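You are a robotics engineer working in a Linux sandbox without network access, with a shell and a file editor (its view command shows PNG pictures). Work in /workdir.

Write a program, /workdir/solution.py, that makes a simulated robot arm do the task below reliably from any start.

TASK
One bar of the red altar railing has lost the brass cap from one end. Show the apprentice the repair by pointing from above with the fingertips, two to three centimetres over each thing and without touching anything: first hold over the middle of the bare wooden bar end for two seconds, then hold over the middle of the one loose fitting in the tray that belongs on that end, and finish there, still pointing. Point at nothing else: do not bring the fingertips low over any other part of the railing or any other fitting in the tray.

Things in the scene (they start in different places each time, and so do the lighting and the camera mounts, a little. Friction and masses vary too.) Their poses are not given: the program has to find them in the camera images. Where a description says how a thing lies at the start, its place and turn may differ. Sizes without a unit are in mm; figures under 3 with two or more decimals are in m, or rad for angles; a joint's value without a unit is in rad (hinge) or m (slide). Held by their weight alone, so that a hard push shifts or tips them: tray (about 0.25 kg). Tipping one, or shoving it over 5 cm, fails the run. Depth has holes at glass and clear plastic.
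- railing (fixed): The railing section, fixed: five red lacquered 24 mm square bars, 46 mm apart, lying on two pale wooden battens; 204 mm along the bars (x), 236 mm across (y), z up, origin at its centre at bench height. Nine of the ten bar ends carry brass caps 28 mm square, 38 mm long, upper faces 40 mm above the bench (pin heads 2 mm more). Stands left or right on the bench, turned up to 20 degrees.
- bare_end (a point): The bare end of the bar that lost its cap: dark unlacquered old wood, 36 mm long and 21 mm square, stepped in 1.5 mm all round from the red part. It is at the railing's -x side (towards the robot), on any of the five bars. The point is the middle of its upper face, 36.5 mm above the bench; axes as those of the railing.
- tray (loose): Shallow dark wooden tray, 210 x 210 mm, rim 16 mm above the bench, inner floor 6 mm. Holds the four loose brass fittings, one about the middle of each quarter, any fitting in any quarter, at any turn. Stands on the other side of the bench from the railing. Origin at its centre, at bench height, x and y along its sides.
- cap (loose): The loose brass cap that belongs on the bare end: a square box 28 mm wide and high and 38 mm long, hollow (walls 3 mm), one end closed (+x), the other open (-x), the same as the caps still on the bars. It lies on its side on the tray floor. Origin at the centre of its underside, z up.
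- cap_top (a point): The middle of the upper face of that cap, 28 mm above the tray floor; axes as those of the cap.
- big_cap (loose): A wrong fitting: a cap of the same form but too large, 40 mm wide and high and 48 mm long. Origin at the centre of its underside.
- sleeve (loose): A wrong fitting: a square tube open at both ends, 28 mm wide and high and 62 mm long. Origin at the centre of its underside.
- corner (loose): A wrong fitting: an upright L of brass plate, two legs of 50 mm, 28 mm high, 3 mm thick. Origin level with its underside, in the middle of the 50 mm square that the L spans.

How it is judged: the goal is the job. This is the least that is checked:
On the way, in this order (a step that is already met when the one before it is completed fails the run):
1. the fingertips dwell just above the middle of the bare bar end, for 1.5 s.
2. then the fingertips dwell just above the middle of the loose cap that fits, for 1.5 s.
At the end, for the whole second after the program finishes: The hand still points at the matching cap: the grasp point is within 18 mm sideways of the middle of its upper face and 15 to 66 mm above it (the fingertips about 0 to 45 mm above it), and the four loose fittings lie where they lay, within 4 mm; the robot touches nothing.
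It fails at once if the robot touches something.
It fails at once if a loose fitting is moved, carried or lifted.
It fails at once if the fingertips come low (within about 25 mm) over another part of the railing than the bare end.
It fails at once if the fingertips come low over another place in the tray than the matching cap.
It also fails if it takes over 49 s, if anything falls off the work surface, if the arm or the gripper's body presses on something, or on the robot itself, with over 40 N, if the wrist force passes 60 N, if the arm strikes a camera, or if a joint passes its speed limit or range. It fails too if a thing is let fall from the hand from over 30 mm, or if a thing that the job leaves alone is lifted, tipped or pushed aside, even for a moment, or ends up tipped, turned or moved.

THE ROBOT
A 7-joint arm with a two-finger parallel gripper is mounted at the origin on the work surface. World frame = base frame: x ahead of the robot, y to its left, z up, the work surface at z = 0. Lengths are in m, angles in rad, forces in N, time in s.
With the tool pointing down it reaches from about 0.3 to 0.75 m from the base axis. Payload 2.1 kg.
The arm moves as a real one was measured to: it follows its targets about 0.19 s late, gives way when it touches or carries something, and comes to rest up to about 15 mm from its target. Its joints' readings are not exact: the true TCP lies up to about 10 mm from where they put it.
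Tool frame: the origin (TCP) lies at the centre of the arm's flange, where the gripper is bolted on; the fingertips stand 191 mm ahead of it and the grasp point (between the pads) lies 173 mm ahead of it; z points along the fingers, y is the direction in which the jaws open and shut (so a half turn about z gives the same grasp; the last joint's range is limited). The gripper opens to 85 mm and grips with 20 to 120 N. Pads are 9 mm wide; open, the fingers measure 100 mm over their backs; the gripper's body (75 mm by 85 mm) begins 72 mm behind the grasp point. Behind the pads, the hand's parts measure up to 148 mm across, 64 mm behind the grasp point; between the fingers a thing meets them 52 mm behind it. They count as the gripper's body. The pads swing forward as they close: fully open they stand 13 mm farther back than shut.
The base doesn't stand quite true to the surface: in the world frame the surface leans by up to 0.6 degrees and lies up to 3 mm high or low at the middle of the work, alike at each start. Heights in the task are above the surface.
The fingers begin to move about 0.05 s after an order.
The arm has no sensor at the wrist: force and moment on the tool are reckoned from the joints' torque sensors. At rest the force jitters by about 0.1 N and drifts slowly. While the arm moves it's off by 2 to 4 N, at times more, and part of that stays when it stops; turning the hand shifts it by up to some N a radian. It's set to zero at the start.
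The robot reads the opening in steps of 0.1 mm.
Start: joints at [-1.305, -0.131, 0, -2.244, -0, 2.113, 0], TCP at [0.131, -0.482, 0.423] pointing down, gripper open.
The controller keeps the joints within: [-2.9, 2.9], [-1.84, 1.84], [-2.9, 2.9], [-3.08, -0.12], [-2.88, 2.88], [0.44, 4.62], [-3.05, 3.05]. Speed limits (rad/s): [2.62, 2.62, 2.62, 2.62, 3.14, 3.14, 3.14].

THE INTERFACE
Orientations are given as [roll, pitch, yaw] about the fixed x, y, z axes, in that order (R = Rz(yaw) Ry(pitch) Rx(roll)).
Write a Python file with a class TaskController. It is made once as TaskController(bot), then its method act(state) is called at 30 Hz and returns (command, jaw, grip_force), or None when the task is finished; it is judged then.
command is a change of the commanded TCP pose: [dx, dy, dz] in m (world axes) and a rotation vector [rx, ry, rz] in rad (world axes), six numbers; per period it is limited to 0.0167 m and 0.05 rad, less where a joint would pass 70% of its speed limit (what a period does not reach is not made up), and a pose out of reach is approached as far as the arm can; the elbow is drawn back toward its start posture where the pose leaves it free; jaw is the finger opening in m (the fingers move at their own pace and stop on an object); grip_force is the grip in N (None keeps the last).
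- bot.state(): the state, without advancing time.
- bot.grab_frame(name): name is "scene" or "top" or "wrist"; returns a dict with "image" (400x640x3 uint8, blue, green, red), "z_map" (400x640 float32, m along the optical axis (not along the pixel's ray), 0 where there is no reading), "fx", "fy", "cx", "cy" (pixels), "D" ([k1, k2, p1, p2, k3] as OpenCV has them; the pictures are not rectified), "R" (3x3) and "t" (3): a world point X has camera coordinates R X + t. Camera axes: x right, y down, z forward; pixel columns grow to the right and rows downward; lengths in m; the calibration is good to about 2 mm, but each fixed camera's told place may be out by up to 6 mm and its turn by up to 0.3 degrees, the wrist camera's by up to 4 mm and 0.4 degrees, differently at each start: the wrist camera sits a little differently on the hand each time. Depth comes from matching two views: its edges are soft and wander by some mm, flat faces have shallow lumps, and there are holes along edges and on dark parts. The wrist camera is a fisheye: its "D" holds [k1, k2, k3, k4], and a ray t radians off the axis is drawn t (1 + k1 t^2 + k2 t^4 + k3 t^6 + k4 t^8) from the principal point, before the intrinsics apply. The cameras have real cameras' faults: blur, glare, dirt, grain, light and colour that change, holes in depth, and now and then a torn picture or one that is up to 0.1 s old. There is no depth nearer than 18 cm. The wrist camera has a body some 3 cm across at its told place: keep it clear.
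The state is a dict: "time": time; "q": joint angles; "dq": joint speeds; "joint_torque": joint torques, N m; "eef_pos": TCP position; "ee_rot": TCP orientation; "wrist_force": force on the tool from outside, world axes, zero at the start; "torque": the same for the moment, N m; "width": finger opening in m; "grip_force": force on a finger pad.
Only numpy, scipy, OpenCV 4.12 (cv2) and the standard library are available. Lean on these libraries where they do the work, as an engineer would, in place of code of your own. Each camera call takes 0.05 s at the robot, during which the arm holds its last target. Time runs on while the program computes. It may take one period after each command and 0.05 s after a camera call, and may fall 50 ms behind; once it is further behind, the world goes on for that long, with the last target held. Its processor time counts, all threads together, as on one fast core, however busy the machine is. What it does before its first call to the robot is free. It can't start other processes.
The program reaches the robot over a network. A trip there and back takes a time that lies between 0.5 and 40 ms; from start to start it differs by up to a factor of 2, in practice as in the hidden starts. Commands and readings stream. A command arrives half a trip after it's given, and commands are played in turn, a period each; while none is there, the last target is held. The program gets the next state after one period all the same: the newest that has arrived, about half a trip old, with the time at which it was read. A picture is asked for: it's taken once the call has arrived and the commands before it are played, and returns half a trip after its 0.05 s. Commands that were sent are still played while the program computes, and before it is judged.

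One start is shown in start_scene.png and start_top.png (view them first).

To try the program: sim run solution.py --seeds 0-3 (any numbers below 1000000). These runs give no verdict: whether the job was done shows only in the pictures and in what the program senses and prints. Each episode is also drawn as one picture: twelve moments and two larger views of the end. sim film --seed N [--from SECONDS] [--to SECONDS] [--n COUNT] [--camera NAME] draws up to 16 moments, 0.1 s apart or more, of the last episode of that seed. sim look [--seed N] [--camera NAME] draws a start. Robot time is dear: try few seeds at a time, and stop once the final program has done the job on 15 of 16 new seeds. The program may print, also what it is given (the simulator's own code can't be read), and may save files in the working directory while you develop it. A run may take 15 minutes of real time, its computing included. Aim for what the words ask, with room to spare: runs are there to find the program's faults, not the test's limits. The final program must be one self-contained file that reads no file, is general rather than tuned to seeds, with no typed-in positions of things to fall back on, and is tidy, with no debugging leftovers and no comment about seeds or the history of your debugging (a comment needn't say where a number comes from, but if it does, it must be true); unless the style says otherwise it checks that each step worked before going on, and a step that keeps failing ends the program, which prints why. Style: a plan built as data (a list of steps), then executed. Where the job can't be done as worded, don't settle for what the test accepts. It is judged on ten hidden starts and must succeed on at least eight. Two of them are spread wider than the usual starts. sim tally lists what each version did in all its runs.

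View /workdir/start_scene.png

View /workdir/start_top.png

```bash
cd /workdir; ls -la; sim --help; sim run --help; sim look --help; sim film --help; nproc; python3 -c "import cv2,scipy,numpy;print(cv2.__version__,scipy.__version__,numpy.__version__)"; python3 -c "import matplotlib"
```

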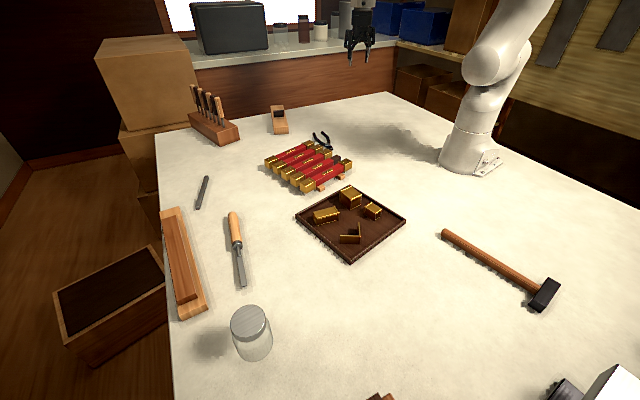

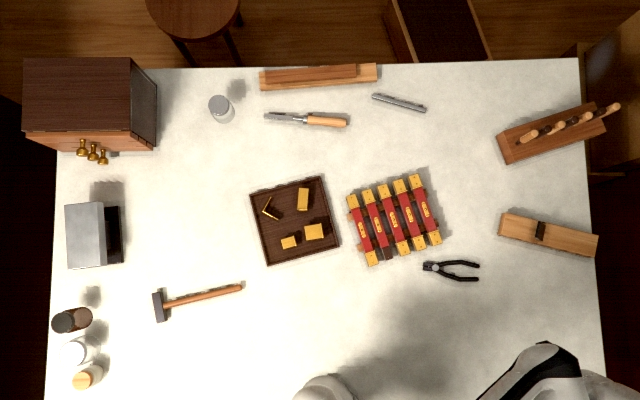

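```text
total 680
drwxr-xr-x  3 agent agent   4096 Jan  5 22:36 .
drwxr-xr-x 23 root  root    4096 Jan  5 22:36 ..
drwxr-xr-x  2 agent agent   4096 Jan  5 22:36 pics
-rw-r--r--  1 agent agent 348990 Jan  1  1970 start_scene.png
-rw-r--r--  1 agent agent 330981 Jan  1  1970 start_top.png
usage: sim [-h] {run,look,film,tally} ...

positional arguments:
  {run,look,film,tally}

options:
  -h, --help            show this help message and exit
usage: sim run [-h] [--seeds SEEDS] [--film] program

positional arguments:
  program

options:
  -h, --help     show this help message and exit
  --seeds SEEDS
  --film
usage: sim look [-h] [--seed SEED] [--camera CAMERA]

options:
  -h, --help       show this help message and exit
  --seed SEED
  --camera CAMERA
usage: sim film [-h] [--seed SEED] [--from START] [--to STOP] [--n N]
                [--camera CAMERA]

options:
  -h, --help       show this help message and exit
  --seed SEED
  --from START
  --to STOP
  --n N
  --camera CAMERA
4
4.12.0 1.16.1 2.3.5
Traceback (most recent call last):
  File "<string>", line 1, in <module>
    import matplotlib
ModuleNotFoundError: No module named 'matplotlib'
```

```bash
cd /workdir; mkdir -p data; cat > cap0.py <<'E'
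import numpy as np, pickle, time
class TaskController:
    def __init__(s,bot):
        s.bot=bot
    def act(s,st):
        d={n:s.bot.grab_frame(n) for n in("top","scene","wrist")}
        d['st']=st
        np.set_printoptions(precision=4,suppress=True)
        print(st)
        for n in("top","scene","wrist"):
            f=d[n];print(n,{k:v for k,v in f.items() if k not in('image','z_map')}, -np.array(f['R']).T@f['t'])
        pickle.dump(d,open('/workdir/data/start_%d.pkl'%time.time_ns(),'wb'))
        return None
E
sim run cap0.py --seeds 0; ls data pics; for s in 1 2 3; do sim look --seed $s --camera top; done; sim look --seed 0 --camera wrist
```

```text
seed 0: ran (1.5 s)
  peaks (forces smoothed over 0.04 s; joint_speed as a share of its limit): {'wrist_N': 0.06, 'joint_speed': 0.0}
  printed:
    {'time': 0.0, 'q': array([-1.305 , -0.1321,  0.0006, -2.243 , -0.    ,  2.1128,  0.    ]), 'dq': array([-0.0025, -0.0002, -0.0016, -0.0002,  0.0011,  0.0035,  0.0006]), 'joint_torque': array([ -0.0656, -26.4208,  -0.1845,  22.814 ,   0.682 ,   2.2842,
             0.0112]), 'eef_pos': array([ 0.1317, -0.4825,  0.4236]), 'ee_rot': array([ 3.1415, -0.0019, -1.3044]), 'wrist_force': array([0., 0., 0.]), 'torque': array([-0.0017, -0.0011, -0.0026]), 'grip_force': 0.0, 'width': 0.085407}
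    top {'fx': 500.2, 'fy': 500.2, 'cx': 316.6, 'cy': 198.5, 'D': array([0.069, 0.   , 0.   , 0.   , 0.   ]), 'R': array([[-0.0074, -0.9999,  0.011 ],
           [-0.9936,  0.0061, -0.1124],
           [ 0.1123, -0.0117, -0.9936]]), 't': array([0.0108, 0.5506, 1.3525])} [0.3953 0.0233 1.4056]
    scene {'fx': 276.77777777777777, 'fy': 276.77777777777777, 'cx': 319.5, 'cy': 199.5, 'D': array([0.0016, 0.    , 0.    , 0.    , 0.    ]), 'R': array([[-0.891 ,  0.454 ,  0.0017],
           [ 0.2876,  0.5674, -0.7715],
           [-0.3512, -0.687 , -0.6362]]), 't': array([ 0.4659, -0.1313,  0.9796])} [0.797  0.536  0.5211]
    wrist {'fx': 352.83333333333337, 'fy': 353.7222222222223, 'cx': 319.5, 'cy': 199.5, 'D': array([ 0.37  ,  1.0895, -2.0858,  0.9109]), 'R': array([[ 0.9645,  0.2641, -0.0004],
           [ 0.2566, -0.9366,  0.2387],
           [ 0.0627, -0.2303, -0.9711]]), 't': array([ 0.0244, -0.5183,  0.2888])} [ 0.0913 -0.4254  0.4041]
1 run
data:
start_1799188689288062821.pkl

pics:
picture: /workdir/pics/look_1.png
picture: /workdir/pics/look_2.png
picture: /workdir/pics/look_3.png
picture: /workdir/pics/look_4.png
```

```bash
cd /workdir; python3 -c "
import cv2,numpy as np
i=[cv2.resize(cv2.imread(f'pics/look_{k}.png'),(640,400)) for k in (1,2,3,4)]
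cv2.imwrite('v.png',np.vstack([np.hstack(i[:2]),np.hstack(i[2:])]))"
```

View /workdir/v.png

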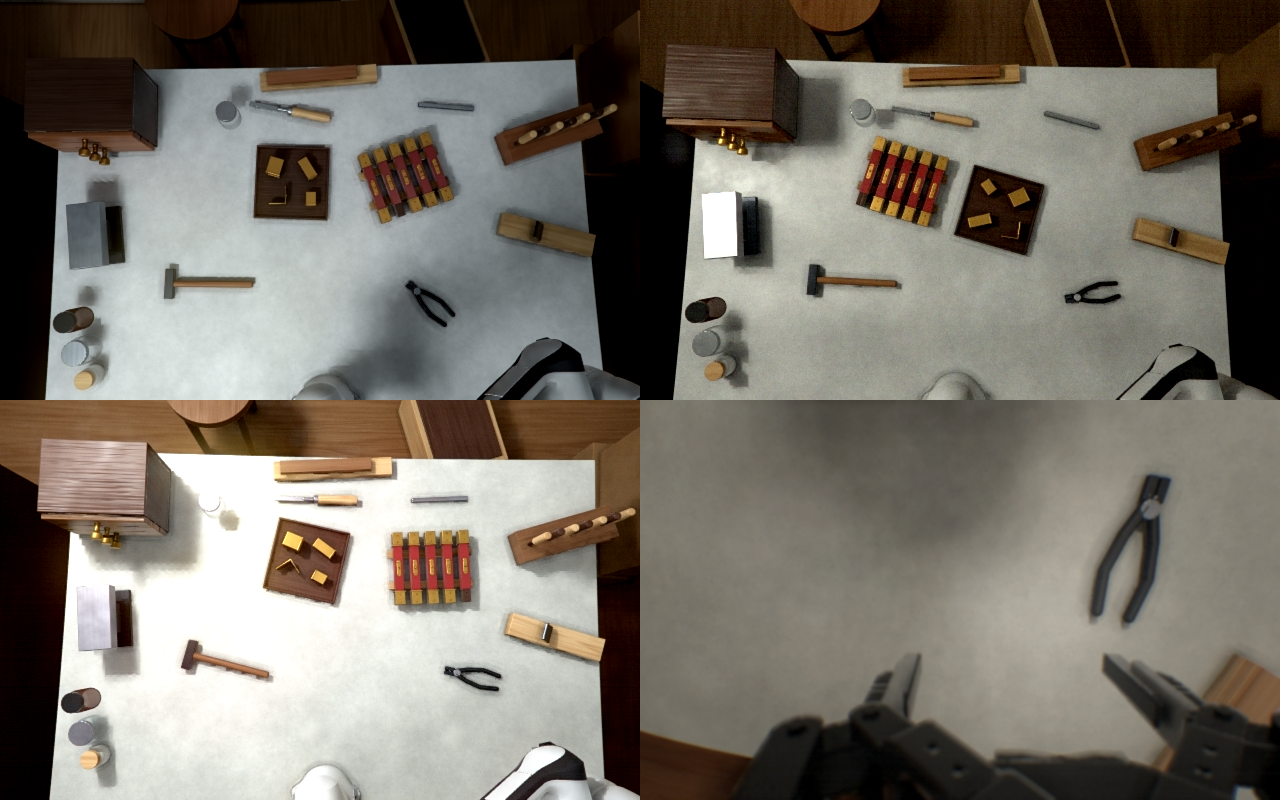

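```bash
cd /workdir; sim run cap0.py --seeds 1-5 | grep -E "^seed|wrist|\] *$" | cut -c1-200; cat > ortho.py <<'E'
import cv2,numpy as np,pickle,glob
def cloud(f,fish=False):
    u,v=np.meshgrid(np.arange(640.),np.arange(400.))
    K=np.array([[f['fx'],0,f['cx']],[0,f['fy'],f['cy']],[0,0,1]])
    p=np.stack([u,v],-1).reshape(-1,1,2)
    n=(cv2.fisheye.undistortPoints(p,K,f['D']) if fish else cv2.undistortPoints(p,K,f['D'])).reshape(400,640,2)
    c=np.dstack([n,np.ones((400,640))])*f['z_map'][...,None]
    return (c-f['t'])@f['R']
if __name__=='__main__':
  rows=[]
  for fn in sorted(glob.glob('data/start_*')):
    d=pickle.load(open(fn,'rb'));f=d['top'];P=cloud(f)
    z=cv2.applyColorMap(np.clip((P[...,2]+.015)/.07*255,0,255).astype('u1'),cv2.COLORMAP_TURBO);z[f['z_map']==0]=0
    rows.append(np.hstack([f['image'][100:300,180:500],z[100:300,180:500]]))
  cv2.imwrite('v.png',cv2.resize(np.hstack([np.vstack(rows[:3]),np.vstack(rows[3:6])]),None,fx=1.5,fy=1.5))
E
python3 ortho.py
```

View /workdir/v.png

```text
seed 1: ran (1.51 s)
  peaks (forces smoothed over 0.04 s; joint_speed as a share of its limit): {'wrist_N': 0.06, 'joint_speed': 0.0}
             0.011 ]), 'eef_pos': array([ 0.1317, -0.4825,  0.4236]), 'ee_rot': array([ 3.1415, -0.0019, -1.3044]), 'wrist_force': array([0., 0., 0.]), 'torque': array([ 0.0025, -0.0058,  0.0017]), 'g
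           [ 0.12  , -0.0081, -0.9927]]), 't': array([0.0334, 0.5456, 1.3712])} [0.3777 0.0341 1.4266]
           [-0.3742, -0.6832, -0.6271]]), 't': array([ 0.4543, -0.1483,  0.9534])} [0.7998 0.5142 0.4829]
    wrist {'fx': 352.83333333333337, 'fy': 353.7222222222223, 'cx': 319.5, 'cy': 199.5, 'D': array([ 0.37  ,  1.0895, -2.0858,  0.9109]), 'R': array([[ 0.9645,  0.2641, -0.0004],
           [ 0.0627, -0.2303, -0.9711]]), 't': array([ 0.0244, -0.5183,  0.2888])} [ 0.0913 -0.4254  0.4041]
seed 2: ran (1.52 s)
  peaks (forces smoothed over 0.04 s; joint_speed as a share of its limit): {'wrist_N': 0.06, 'joint_speed': 0.0}
            -0.0027]), 'eef_pos': array([ 0.1317, -0.4825,  0.4236]), 'ee_rot': array([ 3.1415, -0.0019, -1.3044]), 'wrist_force': array([0., 0., 0.]), 'torque': array([ 0.0006,  0.0033, -0.0018]), 'g
           [ 0.1169, -0.0302, -0.9927]]), 't': array([-0.0005,  0.554 ,  1.3773])} [0.3891 0.0511 1.4317]
           [-0.3525, -0.7043, -0.6162]]), 't': array([ 0.4828, -0.1416,  0.9818])} [0.8163 0.542  0.5068]
    wrist {'fx': 352.83333333333337, 'fy': 353.7222222222223, 'cx': 319.5, 'cy': 199.5, 'D': array([ 0.37  ,  1.0895, -2.0858,  0.9109]), 'R': array([[ 0.9645,  0.2641, -0.0004],
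           [ 0.0627, -0.2303, -0.9711]]), 't': array([ 0.0244, -0.5183,  0.2888])} [ 0.0913 -0.4254  0.4041]
seed 3: ran (1.52 s)
  peaks (forces smoothed over 0.04 s; joint_speed as a share of its limit): {'wrist_N': 0.06, 'joint_speed': 0.0}
             0.0137]), 'eef_pos': array([ 0.1317, -0.4825,  0.4236]), 'ee_rot': array([ 3.1415, -0.0019, -1.3044]), 'wrist_force': array([0., 0., 0.]), 'torque': array([-0.0017, -0.0023, -0.0036]), 'g
           [ 0.0909, -0.0016, -0.9959]]), 't': array([0.0195, 0.5314, 1.3904])} [0.4021 0.0343 1.4328]
           [-0.3583, -0.6917, -0.627 ]]), 't': array([ 0.4797, -0.1406,  0.9751])} [0.8155 0.5266 0.5082]
    wrist {'fx': 352.83333333333337, 'fy': 353.7222222222223, 'cx': 319.5, 'cy': 199.5, 'D': array([ 0.37  ,  1.0895, -2.0858,  0.9109]), 'R': array([[ 0.9645,  0.2641, -0.0004],
           [ 0.0627, -0.2303, -0.9711]]), 't': array([ 0.0244, -0.5183,  0.2888])} [ 0.0913 -0.4254  0.4041]
seed 4: ran (1.51 s)
  peaks (forces smoothed over 0.04 s; joint_speed as a share of its limit): {'wrist_N': 0.06, 'joint_speed': 0.0}
            -0.0058]), 'eef_pos': array([ 0.1317, -0.4825,  0.4236]), 'ee_rot': array([ 3.1415, -0.0019, -1.3044]), 'wrist_force': array([0., 0., 0.]), 'torque': array([ 0.0066, -0.0048,  0.0071]), 'g
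           [ 0.1223,  0.0036, -0.9925]]), 't': array([0.0196, 0.551 , 1.3729])} [0.3788 0.021  1.4301]
           [-0.3869, -0.6908, -0.6108]]), 't': array([ 0.4377, -0.1417,  1.0057])} [0.8131 0.5516 0.5076]
    wrist {'fx': 352.83333333333337, 'fy': 353.7222222222223, 'cx': 319.5, 'cy': 199.5, 'D': array([ 0.37  ,  1.0895, -2.0858,  0.9109]), 'R': array([[ 0.9645,  0.2641, -0.0004],
           [ 0.0627, -0.2303, -0.9711]]), 't': array([ 0.0244, -0.5183,  0.2888])} [ 0.0913 -0.4254  0.4041]
seed 5: ran (1.49 s)
  peaks (forces smoothed over 0.04 s; joint_speed as a share of its limit): {'wrist_N': 0.06, 'joint_speed': 0.0}
             0.0164]), 'eef_pos': array([ 0.1317, -0.4825,  0.4236]), 'ee_rot': array([ 3.1415, -0.0019, -1.3044]), 'wrist_force': array([0., 0., 0.]), 'torque': array([-0.0006,  0.0015,  0.0024]), 'g
           [ 0.1084, -0.0253, -0.9938]]), 't': array([0.0185, 0.5389, 1.3678])} [0.3877 0.0458 1.4175]
           [-0.3403, -0.7068, -0.6202]]), 't': array([ 0.4985, -0.1024,  0.9579])} [0.8033 0.5236 0.5071]
    wrist {'fx': 352.83333333333337, 'fy': 353.7222222222223, 'cx': 319.5, 'cy': 199.5, 'D': array([ 0.37  ,  1.0895, -2.0858,  0.9109]), 'R': array([[ 0.9645,  0.2641, -0.0004],
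           [ 0.0627, -0.2303, -0.9711]]), 't': array([ 0.0244, -0.5183,  0.2888])} [ 0.0913 -0.4254  0.4041]
```

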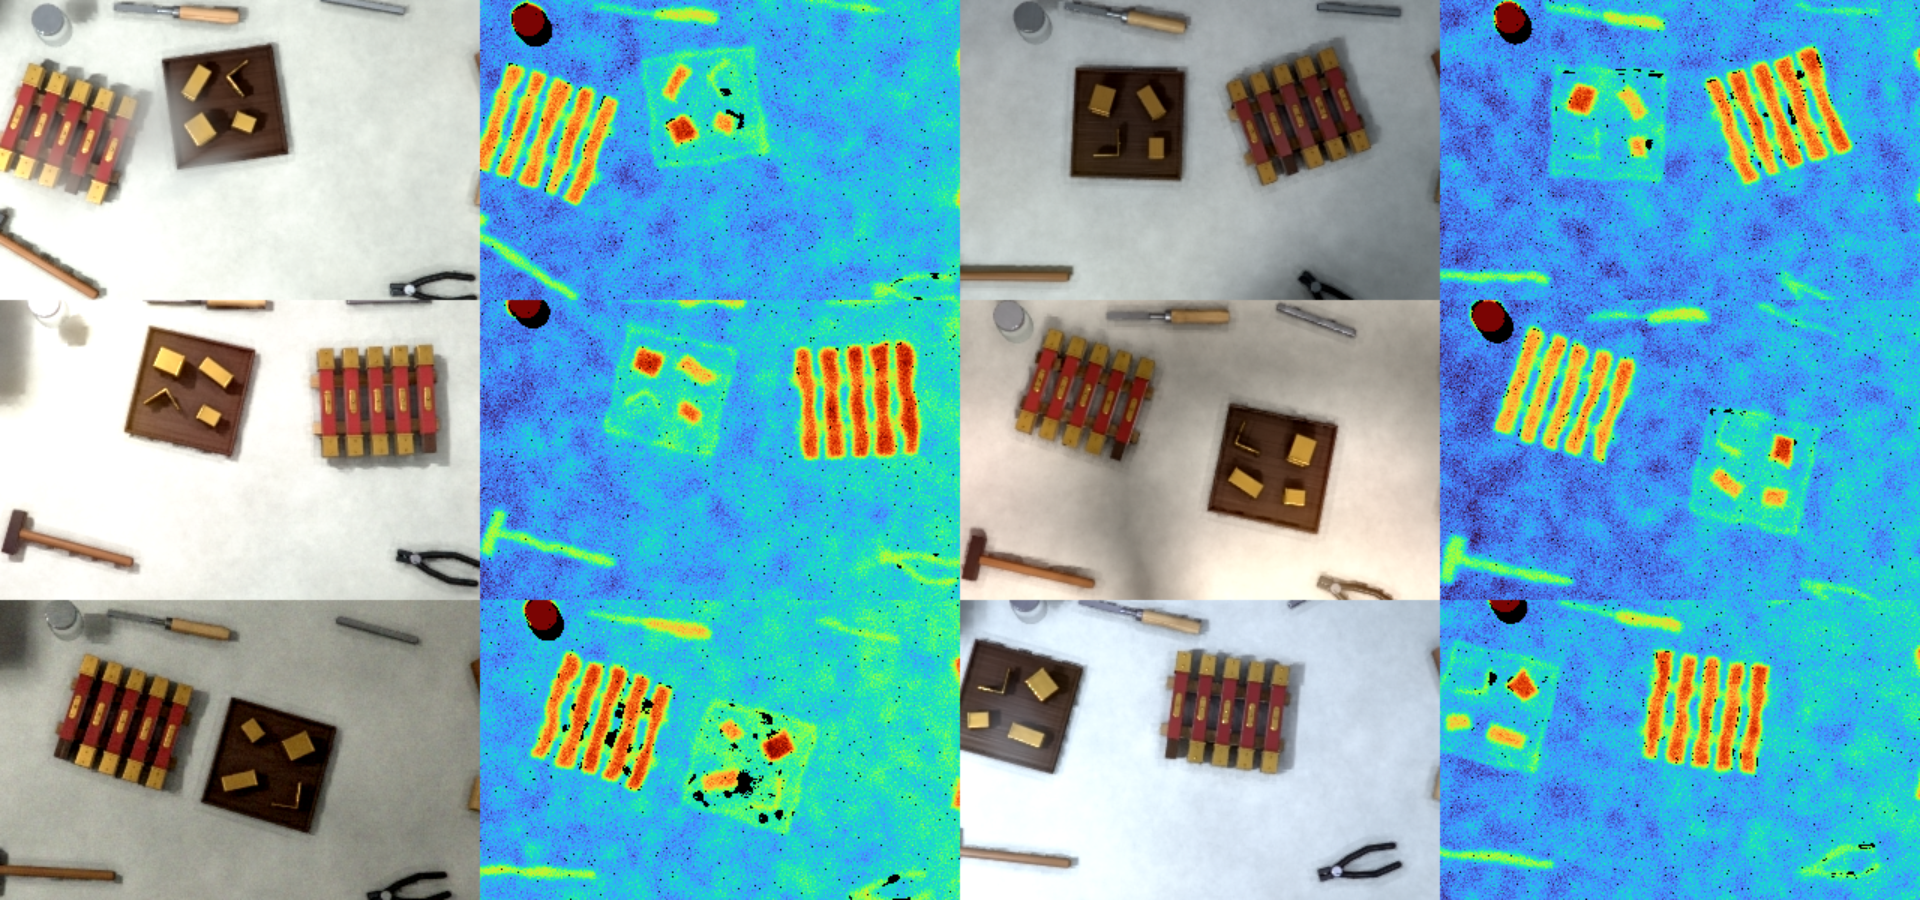

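```bash
cd /workdir; cat > t.py <<'E'
import cv2,numpy as np,pickle,glob
from scipy.spatial.transform import Rotation as Ro
np.set_printoptions(precision=4,suppress=True)
rows=[]
for fn in sorted(glob.glob('data/start_*')):
    d=pickle.load(open(fn,'rb'));f=d['wrist'];st=d['st']
    R=Ro.from_euler('xyz',st['ee_rot']).as_matrix()
    print(R.T@(-f['R'].T@f['t']-st['eef_pos']),(f['R']@R).ravel())
    K=np.array([[f['fx'],0,f['cx']],[0,f['fy'],f['cy']],[0,0,1]])
    P=np.array([[x,y*st['width']/2,.178] for x in(-.0045,.0045) for y in(-1,1)])@R.T+st['eef_pos']
    uv=cv2.fisheye.projectPoints((P@f['R'].T+f['t'])[None],np.zeros(3),np.zeros(3),K,f['D'])[0][0]
    im=cv2.resize(f['image'][230:320,240:540],None,fx=3,fy=3,interpolation=cv2.INTER_CUBIC)
    for u,v in uv: cv2.circle(im,(int((u-240+.5)*3),int((v-230+.5)*3)),2,(0,0,255),-1)
    rows.append(im)
cv2.imwrite('v.png',np.hstack([np.vstack(rows[:3]),np.vstack(rows[3:6])]))
E
python3 t.py
```

View /workdir/v.png

```text
[-0.0658  0.0239  0.0193] [-0.0009 -1.      0.0003  0.9716 -0.0009 -0.2368  0.2368  0.0001  0.9716]
[-0.0658  0.0239  0.0193] [-0.0009 -1.      0.0003  0.9716 -0.0009 -0.2368  0.2368  0.0001  0.9716]
[-0.0658  0.0239  0.0193] [-0.0008 -1.      0.0003  0.9716 -0.0009 -0.2368  0.2368  0.0001  0.9716]
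[-0.0658  0.0239  0.0193] [-0.0009 -1.      0.0003  0.9716 -0.0009 -0.2368  0.2368  0.0001  0.9716]
[-0.0658  0.0239  0.0193] [-0.0008 -1.      0.0003  0.9716 -0.0009 -0.2368  0.2368  0.0001  0.9716]
[-0.0658  0.0239  0.0193] [-0.0008 -1.      0.0003  0.9716 -0.0009 -0.2368  0.2368  0.0001  0.9716]
```

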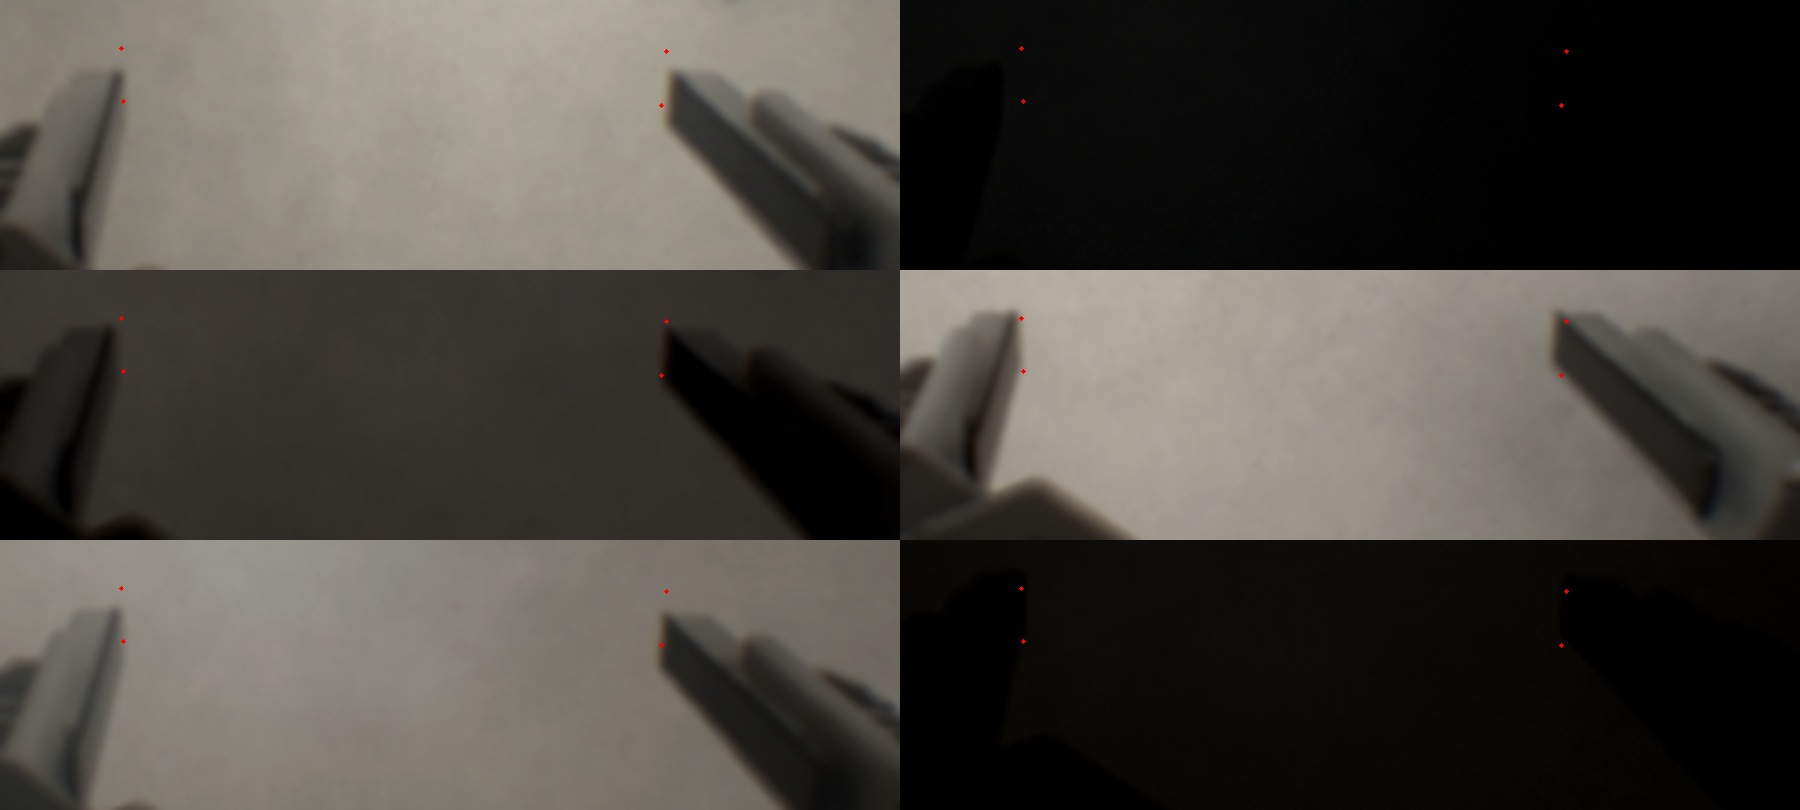

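```bash
cd /workdir; cat > vis.py <<'E'
import cv2
import numpy as np
from scipy import ndimage, optimize
from scipy.spatial.transform import Rotation

def turn(yaw):
    c, s = np.cos(yaw), np.sin(yaw)
    return np.array([[c, -s], [s, c]])

class View:
    _rays = {}
    def __init__(self, name, frames):
        last = frames[-1]
        self.name = name
        self.K = np.array([[last["fx"], 0, last["cx"]], [0, last["fy"], last["cy"]], [0, 0, 1.0]])
        self.D = np.asarray(last["D"], float)
        self.R = np.asarray(last["R"], float)
        self.centre = -self.R.T @ np.asarray(last["t"], float)
        self.image = np.mean([f["image"] for f in frames], axis=0, dtype=np.float32)
        z = np.array([f["z_map"] for f in frames])
        self.depth = z.sum(0) / np.maximum((z > 0).sum(0), 1)
    def project(self, points):
        cam = (points.reshape(-1, 3) - self.centre) @ self.R.T
        zero = np.zeros(3)
        if self.name == "wrist":
            uv = cv2.fisheye.distortPoints((cam[:, :2] / cam[:, 2:])[None], self.K, self.D)
        else:
            uv = cv2.projectPoints(cam, zero, zero, self.K, self.D)[0]
        return uv.reshape(points.shape[:-1] + (2,)).astype(np.float32)
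    def cloud(self, step=2):
        v, u = np.mgrid[0:400:step, 0:640:step]
        uv = np.stack([u, v], -1).reshape(-1, 1, 2).astype(float)
        lens = cv2.fisheye if self.name == "wrist" else cv2
        rays = np.c_[lens.undistortPoints(uv, self.K, self.D).reshape(-1, 2), np.ones(len(uv))]
        z = self.depth[::step, ::step].ravel()
        return (rays * z[:, None])[z > 0] @ self.R + self.centre
    def ortho(self, lo, hi, res, z):
        x, y = np.mgrid[lo[0]:hi[0]:res, lo[1]:hi[1]:res]
        uv = self.project(np.dstack([x, y, np.full_like(x, z)]))
        return cv2.remap(self.image, uv, None, cv2.INTER_LINEAR)
E
cat > t.py <<'E'
from vis import *
import pickle,glob,time
rows=[]
for fn in sorted(glob.glob('data/start_*')):
    d=pickle.load(open(fn,'rb'));v=View('top',[d['top']])
    t=time.time();o=v.ortho((.25,-.45),(.8,.45),.0025,.038);print(time.time()-t)
    w=np.median(o.reshape(-1,3),0);print(w)
    n=o/w;s=n.sum(2)+.1
    red=(n[...,2]-n[...,1])/s; yel=(n[...,1]-n[...,0])/s
    g=lambda a:np.dstack([np.clip(a,0,1)*255]*3)
    rows.append(np.hstack([o,g(red*2),g(yel*3),g((n[...,1]-n[...,0])*2),g((red-yel)*2)])[30:200])
cv2.imwrite('v.png',np.vstack(rows))
E
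python3 t.py
```

View /workdir/v.png

```text
0.07426643371582031
[224.37402 233.25    228.40527]
0.04138445854187012
[233.7373  241.875   242.00635]
0.030290842056274414
[138.66602 150.28809 151.13281]
0.030958890914916992
[165.1875  163.18848 156.98193]
0.036261796951293945
[158.66406 170.07715 180.16406]
0.02746129035949707
[238.3335  223.08008 208.87744]
[ WARN:0@1.015] global loadsave.cpp:1063 imwrite_ Unsupported depth image for selected encoder is fallbacked to CV_8U.
```

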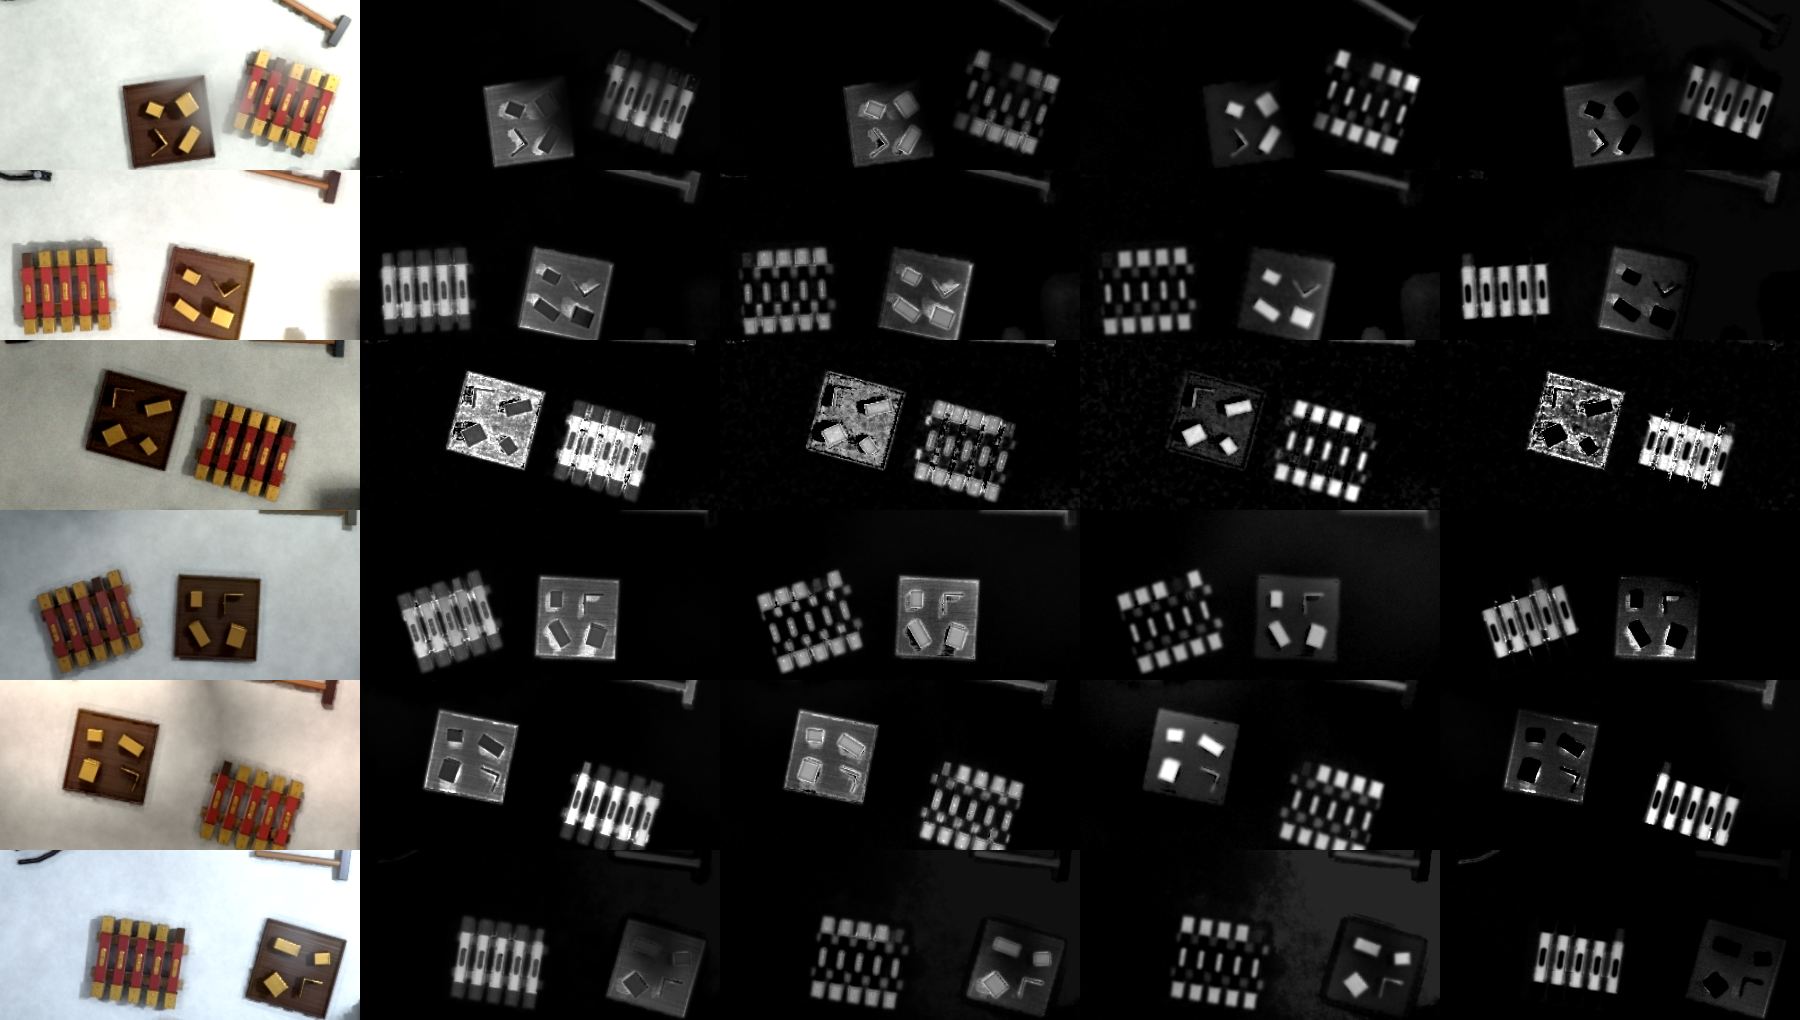

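```bash
cd /workdir; cat >> vis.py <<'E'

BARS = 0.046*np.arange(-2,3)
def stencil(boxes, yaw, half, res):
    n = int(round(half/res))
    g = np.dstack(np.mgrid[-n:n+1, -n:n+1]).astype(np.float32)*res @ turn(yaw).astype(np.float32)
    out = np.zeros(g.shape[:2], np.float32)
    for x,y,l,w in boxes:
        out += np.clip((l/2-abs(g[...,0]-x))/res+.5,0,1)*np.clip((w/2-abs(g[...,1]-y))/res+.5,0,1)
    return np.minimum(out,1)
def match(layers, yaws, half, lo, res):
    best=(-1,None,None)
    for yaw in yaws:
        s=np.mean([cv2.matchTemplate(np.float32(m),stencil(b,yaw,half,res),cv2.TM_CCOEFF_NORMED) for m,b in layers],0)
        ij=np.unravel_index(s.argmax(),s.shape)
        if s[ij]>best[0]: best=(s[ij],lo+(np.array(ij)+round(half/res))*res,yaw)
    return best
FIT={'cap':([(0,0,.038,.028)],.034),'big':([(0,0,.048,.04)],.046),'sleeve':([(0,0,.062,.028)],.034),'corner':([(0,-.0235,.05,.005),(-.0235,0,.005,.05)],.034)}
def coarse(v):
    lo=np.array([.15,-.55]);hi=np.array([.9,.55]);res=.005
    o=v.ortho(lo,hi,res,.04);w=np.median(o.reshape(-1,3),0);n=o/w
    caps=[(s*.083,y,.038,.028) for y in BARS for s in(-1,1)]
    r=match([(n[...,1]-n[...,0],caps),(n[...,2]-n[...,1],[(0,y,.128,.024) for y in BARS])],np.radians(np.arange(-36,37,3)),.15,lo,res)
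    ends=[r[1]+turn(r[2])@[-.082,y] for y in BARS]
    b=[]
    for e in ends:
        n=v.ortho(e-.008,e+.008,.002,.04)/w;b.append((n[...,1]-n[...,0]).mean())
    n=v.ortho(lo,hi,res,.016)/w
    t=match([(1-np.minimum(n[...,0],.7),[(0,0,.21,.21)])],np.radians(np.arange(-45,45,3)),.15,lo,res)
    S=np.zeros((4,4));P={}
    for i,q in enumerate([(1,1),(1,-1),(-1,1),(-1,-1)]):
        c=t[1]+turn(t[2])@q*.05
        for j,(k,(bx,z)) in enumerate(FIT.items()):
            n=v.ortho(c-.064,c+.064,.002,z)/w
            P[i,j]=match([(n[...,1]-n[...,0],bx)],np.radians(np.arange(0,360 if j==3 else 180,10)),.04,c-.064,.002);S[i,j]=P[i,j][0]
    a=optimize.linear_sum_assignment(-S.T)[1]
    print(r,np.round(b,2),t,a);print(S[a].round(2),[ (turn(-t[2])@(P[a[j],j][1]-t[1])).round(3) for j in range(4)])
    return ends[int(np.argmin(b))],r,P[a[0],0]
E
cat > t.py <<'E'
from vis import *
import pickle,glob,time
for fn in sorted(glob.glob('data/start_*')):
    d=pickle.load(open(fn,'rb'));v=View('top',[d['top']])
    t=time.process_time();coarse(v);print(time.process_time()-t)
E
python3 t.py
cat vis.py > cap1.py; cat >> cap1.py <<'E'
import pickle,time
class TaskController:
    def __init__(s,bot):
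        s.bot=bot;s.g=s.run();s.log=[]
    def act(s,st):
        s.st=st;return next(s.g,None)
    def move(s,tip,yaw):
        R=Rotation.from_euler('xyz',[np.pi,0,yaw]);d=np.array(tip)+[0,0,.191]-s.p;r=(R*s.R.inv()).as_rotvec()
        n=int(30*max(.6,np.linalg.norm(d)/.18,np.linalg.norm(r)/.6));u=np.linspace(0,1,n+1)
        s.p=s.p+d;s.R=R
        for k in np.diff(u**3*(10-15*u+6*u*u)): s.tr.append(s.st);yield np.r_[d,r]*k,s.jaw,20
        for k in range(30): s.tr.append(s.st);yield np.zeros(6),s.jaw,20
        print(round(s.st['time'],1),((s.st['eef_pos']-s.p)*1e3).round(1),(Rotation.from_euler('xyz',s.st['ee_rot'])*R.inv()).as_rotvec().round(4),s.st['width'])
        s.log.append((s.st,[s.bot.grab_frame('wrist') for _ in range(3)],s.bot.grab_frame('scene')))
    def run(s):
        s.tr=[];s.p=np.array(s.st['eef_pos']);s.R=Rotation.from_euler('xyz',s.st['ee_rot'])
        top=[s.bot.grab_frame('top') for _ in range(3)]
        e,r,c=coarse(View('top',top));s.jaw=.085
        yield from s.move([*e,.14],0)
        s.jaw=0
        for p,z in((e,.14),(e,.10),(e,.07),(e,.14),(c[1],.14),(c[1],.10),(c[1],.07)): yield from s.move([*p,z],0)
        pickle.dump((top,s.log,s.tr,(e,r,c)),open('/workdir/data/fly_%d.pkl'%time.time_ns(),'wb'))
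E
sim run cap1.py --seeds 1-3
```

```text
(np.float32(0.79203963), array([0.58 , 0.265]), np.float64(-0.3665191429188092)) [0.35 0.01 0.24 0.34 0.45] (np.float32(0.8765328), array([ 0.635, -0.035]), np.float64(0.10471975511965978)) [3 2 0 1]
[[0.91 0.78 0.74 0.35]
 [0.78 0.94 0.76 0.39]
 [0.79 0.77 0.94 0.41]
 [0.31 0.39 0.4  0.74]] [array([-0.04 , -0.029]), array([-0.045,  0.056]), array([0.046, 0.052]), array([ 0.043, -0.037])]
0.30285376399999997
(np.float32(0.8112766), array([ 0.625, -0.285]), np.float64(0.05235987755982989)) [0.04 0.31 0.31 0.32 0.32] (np.float32(0.9371239), array([0.64, 0.06]), np.float64(-0.20943951023931956)) [3 0 1 2]
[[0.95 0.81 0.76 0.37]
 [0.77 0.94 0.77 0.36]
 [0.75 0.76 0.95 0.4 ]
 [0.4  0.45 0.51 0.65]] [array([-0.04 , -0.042]), array([0.041, 0.054]), array([ 0.043, -0.037]), array([-0.043,  0.047])]
0.27357243399999986
(np.float32(0.8157263), array([0.6  , 0.165]), np.float64(-0.2617993877991494)) [0.47 0.5  0.53 0.57 0.08] (np.float32(0.9711678), array([ 0.525, -0.115]), np.float64(-0.2617993877991494)) [0 1 2 3]
[[0.94 0.73 0.75 0.37]
 [0.76 0.96 0.75 0.35]
 [0.73 0.69 0.95 0.4 ]
 [0.34 0.4  0.38 0.65]] [array([0.054, 0.051]), array([ 0.047, -0.038]), array([-0.046,  0.049]), array([-0.044, -0.04 ])]
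0.26829534300000013
(np.float32(0.79778296), array([ 0.6  , -0.225]), np.float64(0.3141592653589793)) [0.34 0.35 0.37 0.05 0.39] (np.float32(0.9747094), array([0.6 , 0.09]), np.float64(-0.05235987755982989)) [3 0 1 2]
[[0.95 0.79 0.79 0.37]
 [0.73 0.93 0.8  0.35]
 [0.75 0.73 0.96 0.39]
 [0.43 0.47 0.47 0.66]] [array([-0.052, -0.052]), array([0.036, 0.051]), array([ 0.035, -0.041]), array([-0.044,  0.042])]
0.27352926499999985
(np.float32(0.7997376), array([0.65 , 0.175]), np.float64(-0.3141592653589793)) [0.05 0.37 0.4  0.41 0.42] (np.float32(0.95818675), array([ 0.52 , -0.175]), np.float64(-0.20943951023931956)) [3 1 2 0]
[[0.93 0.82 0.76 0.36]
 [0.75 0.94 0.81 0.35]
 [0.77 0.76 0.95 0.41]
 [0.43 0.44 0.42 0.76]] [array([-0.048, -0.052]), array([ 0.039, -0.046]), array([-0.042,  0.043]), array([0.046, 0.051])]
0.276547275
(np.float32(0.8313619), array([ 0.605, -0.105]), np.float64(-0.15707963267948966)) [0.34 0.33 0.32 0.32 0.06] (np.float32(0.9447504), array([ 0.61, -0.11]), np.float64(-0.15707963267948966)) [0 2 1 3]
[[0.65 0.49 0.61 0.31]
 [0.5  0.51 0.62 0.34]
 [0.56 0.48 0.61 0.31]
 [0.43 0.36 0.41 0.31]] [array([0.074, 0.052]), array([-0.076,  0.062]), array([ 0.075, -0.064]), array([-0.072, -0.066])]
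0.27919746599999984
seed 1: ran (19.53 s, 0.23 s of it while the program computed)
  peaks (forces smoothed over 0.04 s; joint_speed as a share of its limit): {'wrist_N': 1.38, 'joint_speed': 0.21}
  printed:
    (np.float32(0.7979156), array([ 0.6  , -0.225]), np.float64(0.3141592653589793)) [0.34 0.35 0.37 0.05 0.39] (np.float32(0.97476286), array([0.6 , 0.09]), np.float64(-0.05235987755982989)) [3 0 1 2]
    [[0.95 0.78 0.79 0.37]
     [0.74 0.93 0.79 0.35]
     [0.76 0.73 0.96 0.39]
     [0.44 0.46 0.47 0.66]] [array([-0.052, -0.052]), array([0.036, 0.051]), array([ 0.035, -0.041]), array([-0.044,  0.042])]
    4.1 [-2.5  2.   1.3] [ 0.0033  0.007  -0.0139] 0.084966
    5.9 [-2.2  1.6  0.8] [-0.0065  0.0114 -0.0095] 0.0
    7.8 [ 1.5  0.2 -0.5] [-0.0028  0.0153 -0.0086] 0.0
    9.7 [1.5 0.2 0.7] [-0.0044  0.0152 -0.0073] 0.0
    11.6 [ 3.9 -0.9  1.1] [-0.0213 -0.0121 -0.007 ] 0.0
    14.2 [-1.3 -1.4 -0.9] [ 0.0013 -0.0106  0.009 ] 0.0
    16.1 [ 1.5 -1.3 -0.4] [-0.0001  0.0137  0.0087] 0.0
    17.9 [ 1.6 -1.3  0.6] [-0.0024  0.0129  0.0089] 0.0
seed 2: ran (22.41 s, 0.2 s of it while the program computed)
  peaks (forces smoothed over 0.04 s; joint_speed as a share of its limit): {'wrist_N': 1.36, 'joint_speed': 0.26}
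  printed:
    (np.float32(0.8184294), array([0.6  , 0.165]), np.float64(-0.2617993877991494)) [0.47 0.5  0.53 0.57 0.08] (np.float32(0.9711271), array([ 0.525, -0.115]), np.float64(-0.2617993877991494)) [0 1 2 3]
    [[0.95 0.72 0.74 0.35]
     [0.76 0.96 0.75 0.35]
     [0.73 0.69 0.95 0.4 ]
     [0.38 0.43 0.42 0.66]] [array([0.054, 0.051]), array([ 0.047, -0.038]), array([-0.046,  0.049]), array([-0.044, -0.04 ])]
    6.2 [ 0.1 -1.4 -2.5] [-0.0026 -0.02   -0.0084] 0.084966
    8.1 [ 1.7 -0.6 -4.3] [-0.0043 -0.0169 -0.0084] 0.0
    10.0 [ 1.7 -0.7 -0.6] [-0.0167  0.0066 -0.0081] 0.0
    11.9 [ 1.7 -0.7  0.4] [-0.0156  0.0069 -0.0078] 0.0
    13.8 [3.5 0.3 1.5] [-0.0031 -0.0232 -0.0085] 0.0
    17.0 [-3.   1.5  1.3] [-0.0077  0.0024 -0.0063] 0.0
    18.9 [ 1.4  0.8 -0.8] [ 0.      0.0135 -0.0062] 0.0
    20.8 [1.5 0.8 0.5] [ 0.0053  0.0121 -0.0067] 0.0
seed 3: ran (20.43 s, 0.28 s of it while the program computed)
  peaks (forces smoothed over 0.04 s; joint_speed as a share of its limit): {'wrist_N': 1.39, 'joint_speed': 0.2}
  printed:
    (np.float32(0.8116116), array([ 0.625, -0.285]), np.float64(0.05235987755982989)) [0.04 0.31 0.31 0.32 0.32] (np.float32(0.9373776), array([0.64, 0.06]), np.float64(-0.20943951023931956)) [3 0 1 2]
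    [[0.95 0.82 0.77 0.37]
     [0.77 0.94 0.77 0.36]
     [0.75 0.76 0.95 0.4 ]
     [0.42 0.45 0.52 0.67]] [array([-0.04 , -0.042]), array([0.041, 0.054]), array([ 0.043, -0.037]), array([-0.043,  0.047])]
    3.9 [-1.1  2.2 -0.5] [-0.0203 -0.0093 -0.0078] 0.084966
    5.7 [-0.4  1.7 -1.3] [-0.0197 -0.0077 -0.0076] 0.0
    7.6 [ 1.1  0.7 -0.4] [-0.0023  0.0165 -0.0072] 0.0
    9.5 [1.4 0.5 0.7] [-0.0017  0.0158 -0.0069] 0.0
    11.4 [ 3.  -0.6  2.1] [-0.0217 -0.0099 -0.0076] 0.0
    15.0 [ 1.4 -1.2 -1.9] [0.0061 0.0146 0.0071] 0.0
    16.9 [ 1.5 -1.2 -0.6] [-0.0017  0.0134  0.0071] 0.0
    18.8 [ 1.5 -1.1  0.5] [-0.0068  0.0125  0.0077] 0.0
seed 1 drawn, picture: /workdir/pics/film_9_1.png
seed 2 drawn, picture: /workdir/pics/film_9_2.png
seed 3 drawn, picture: /workdir/pics/film_9_3.png
3 run
```

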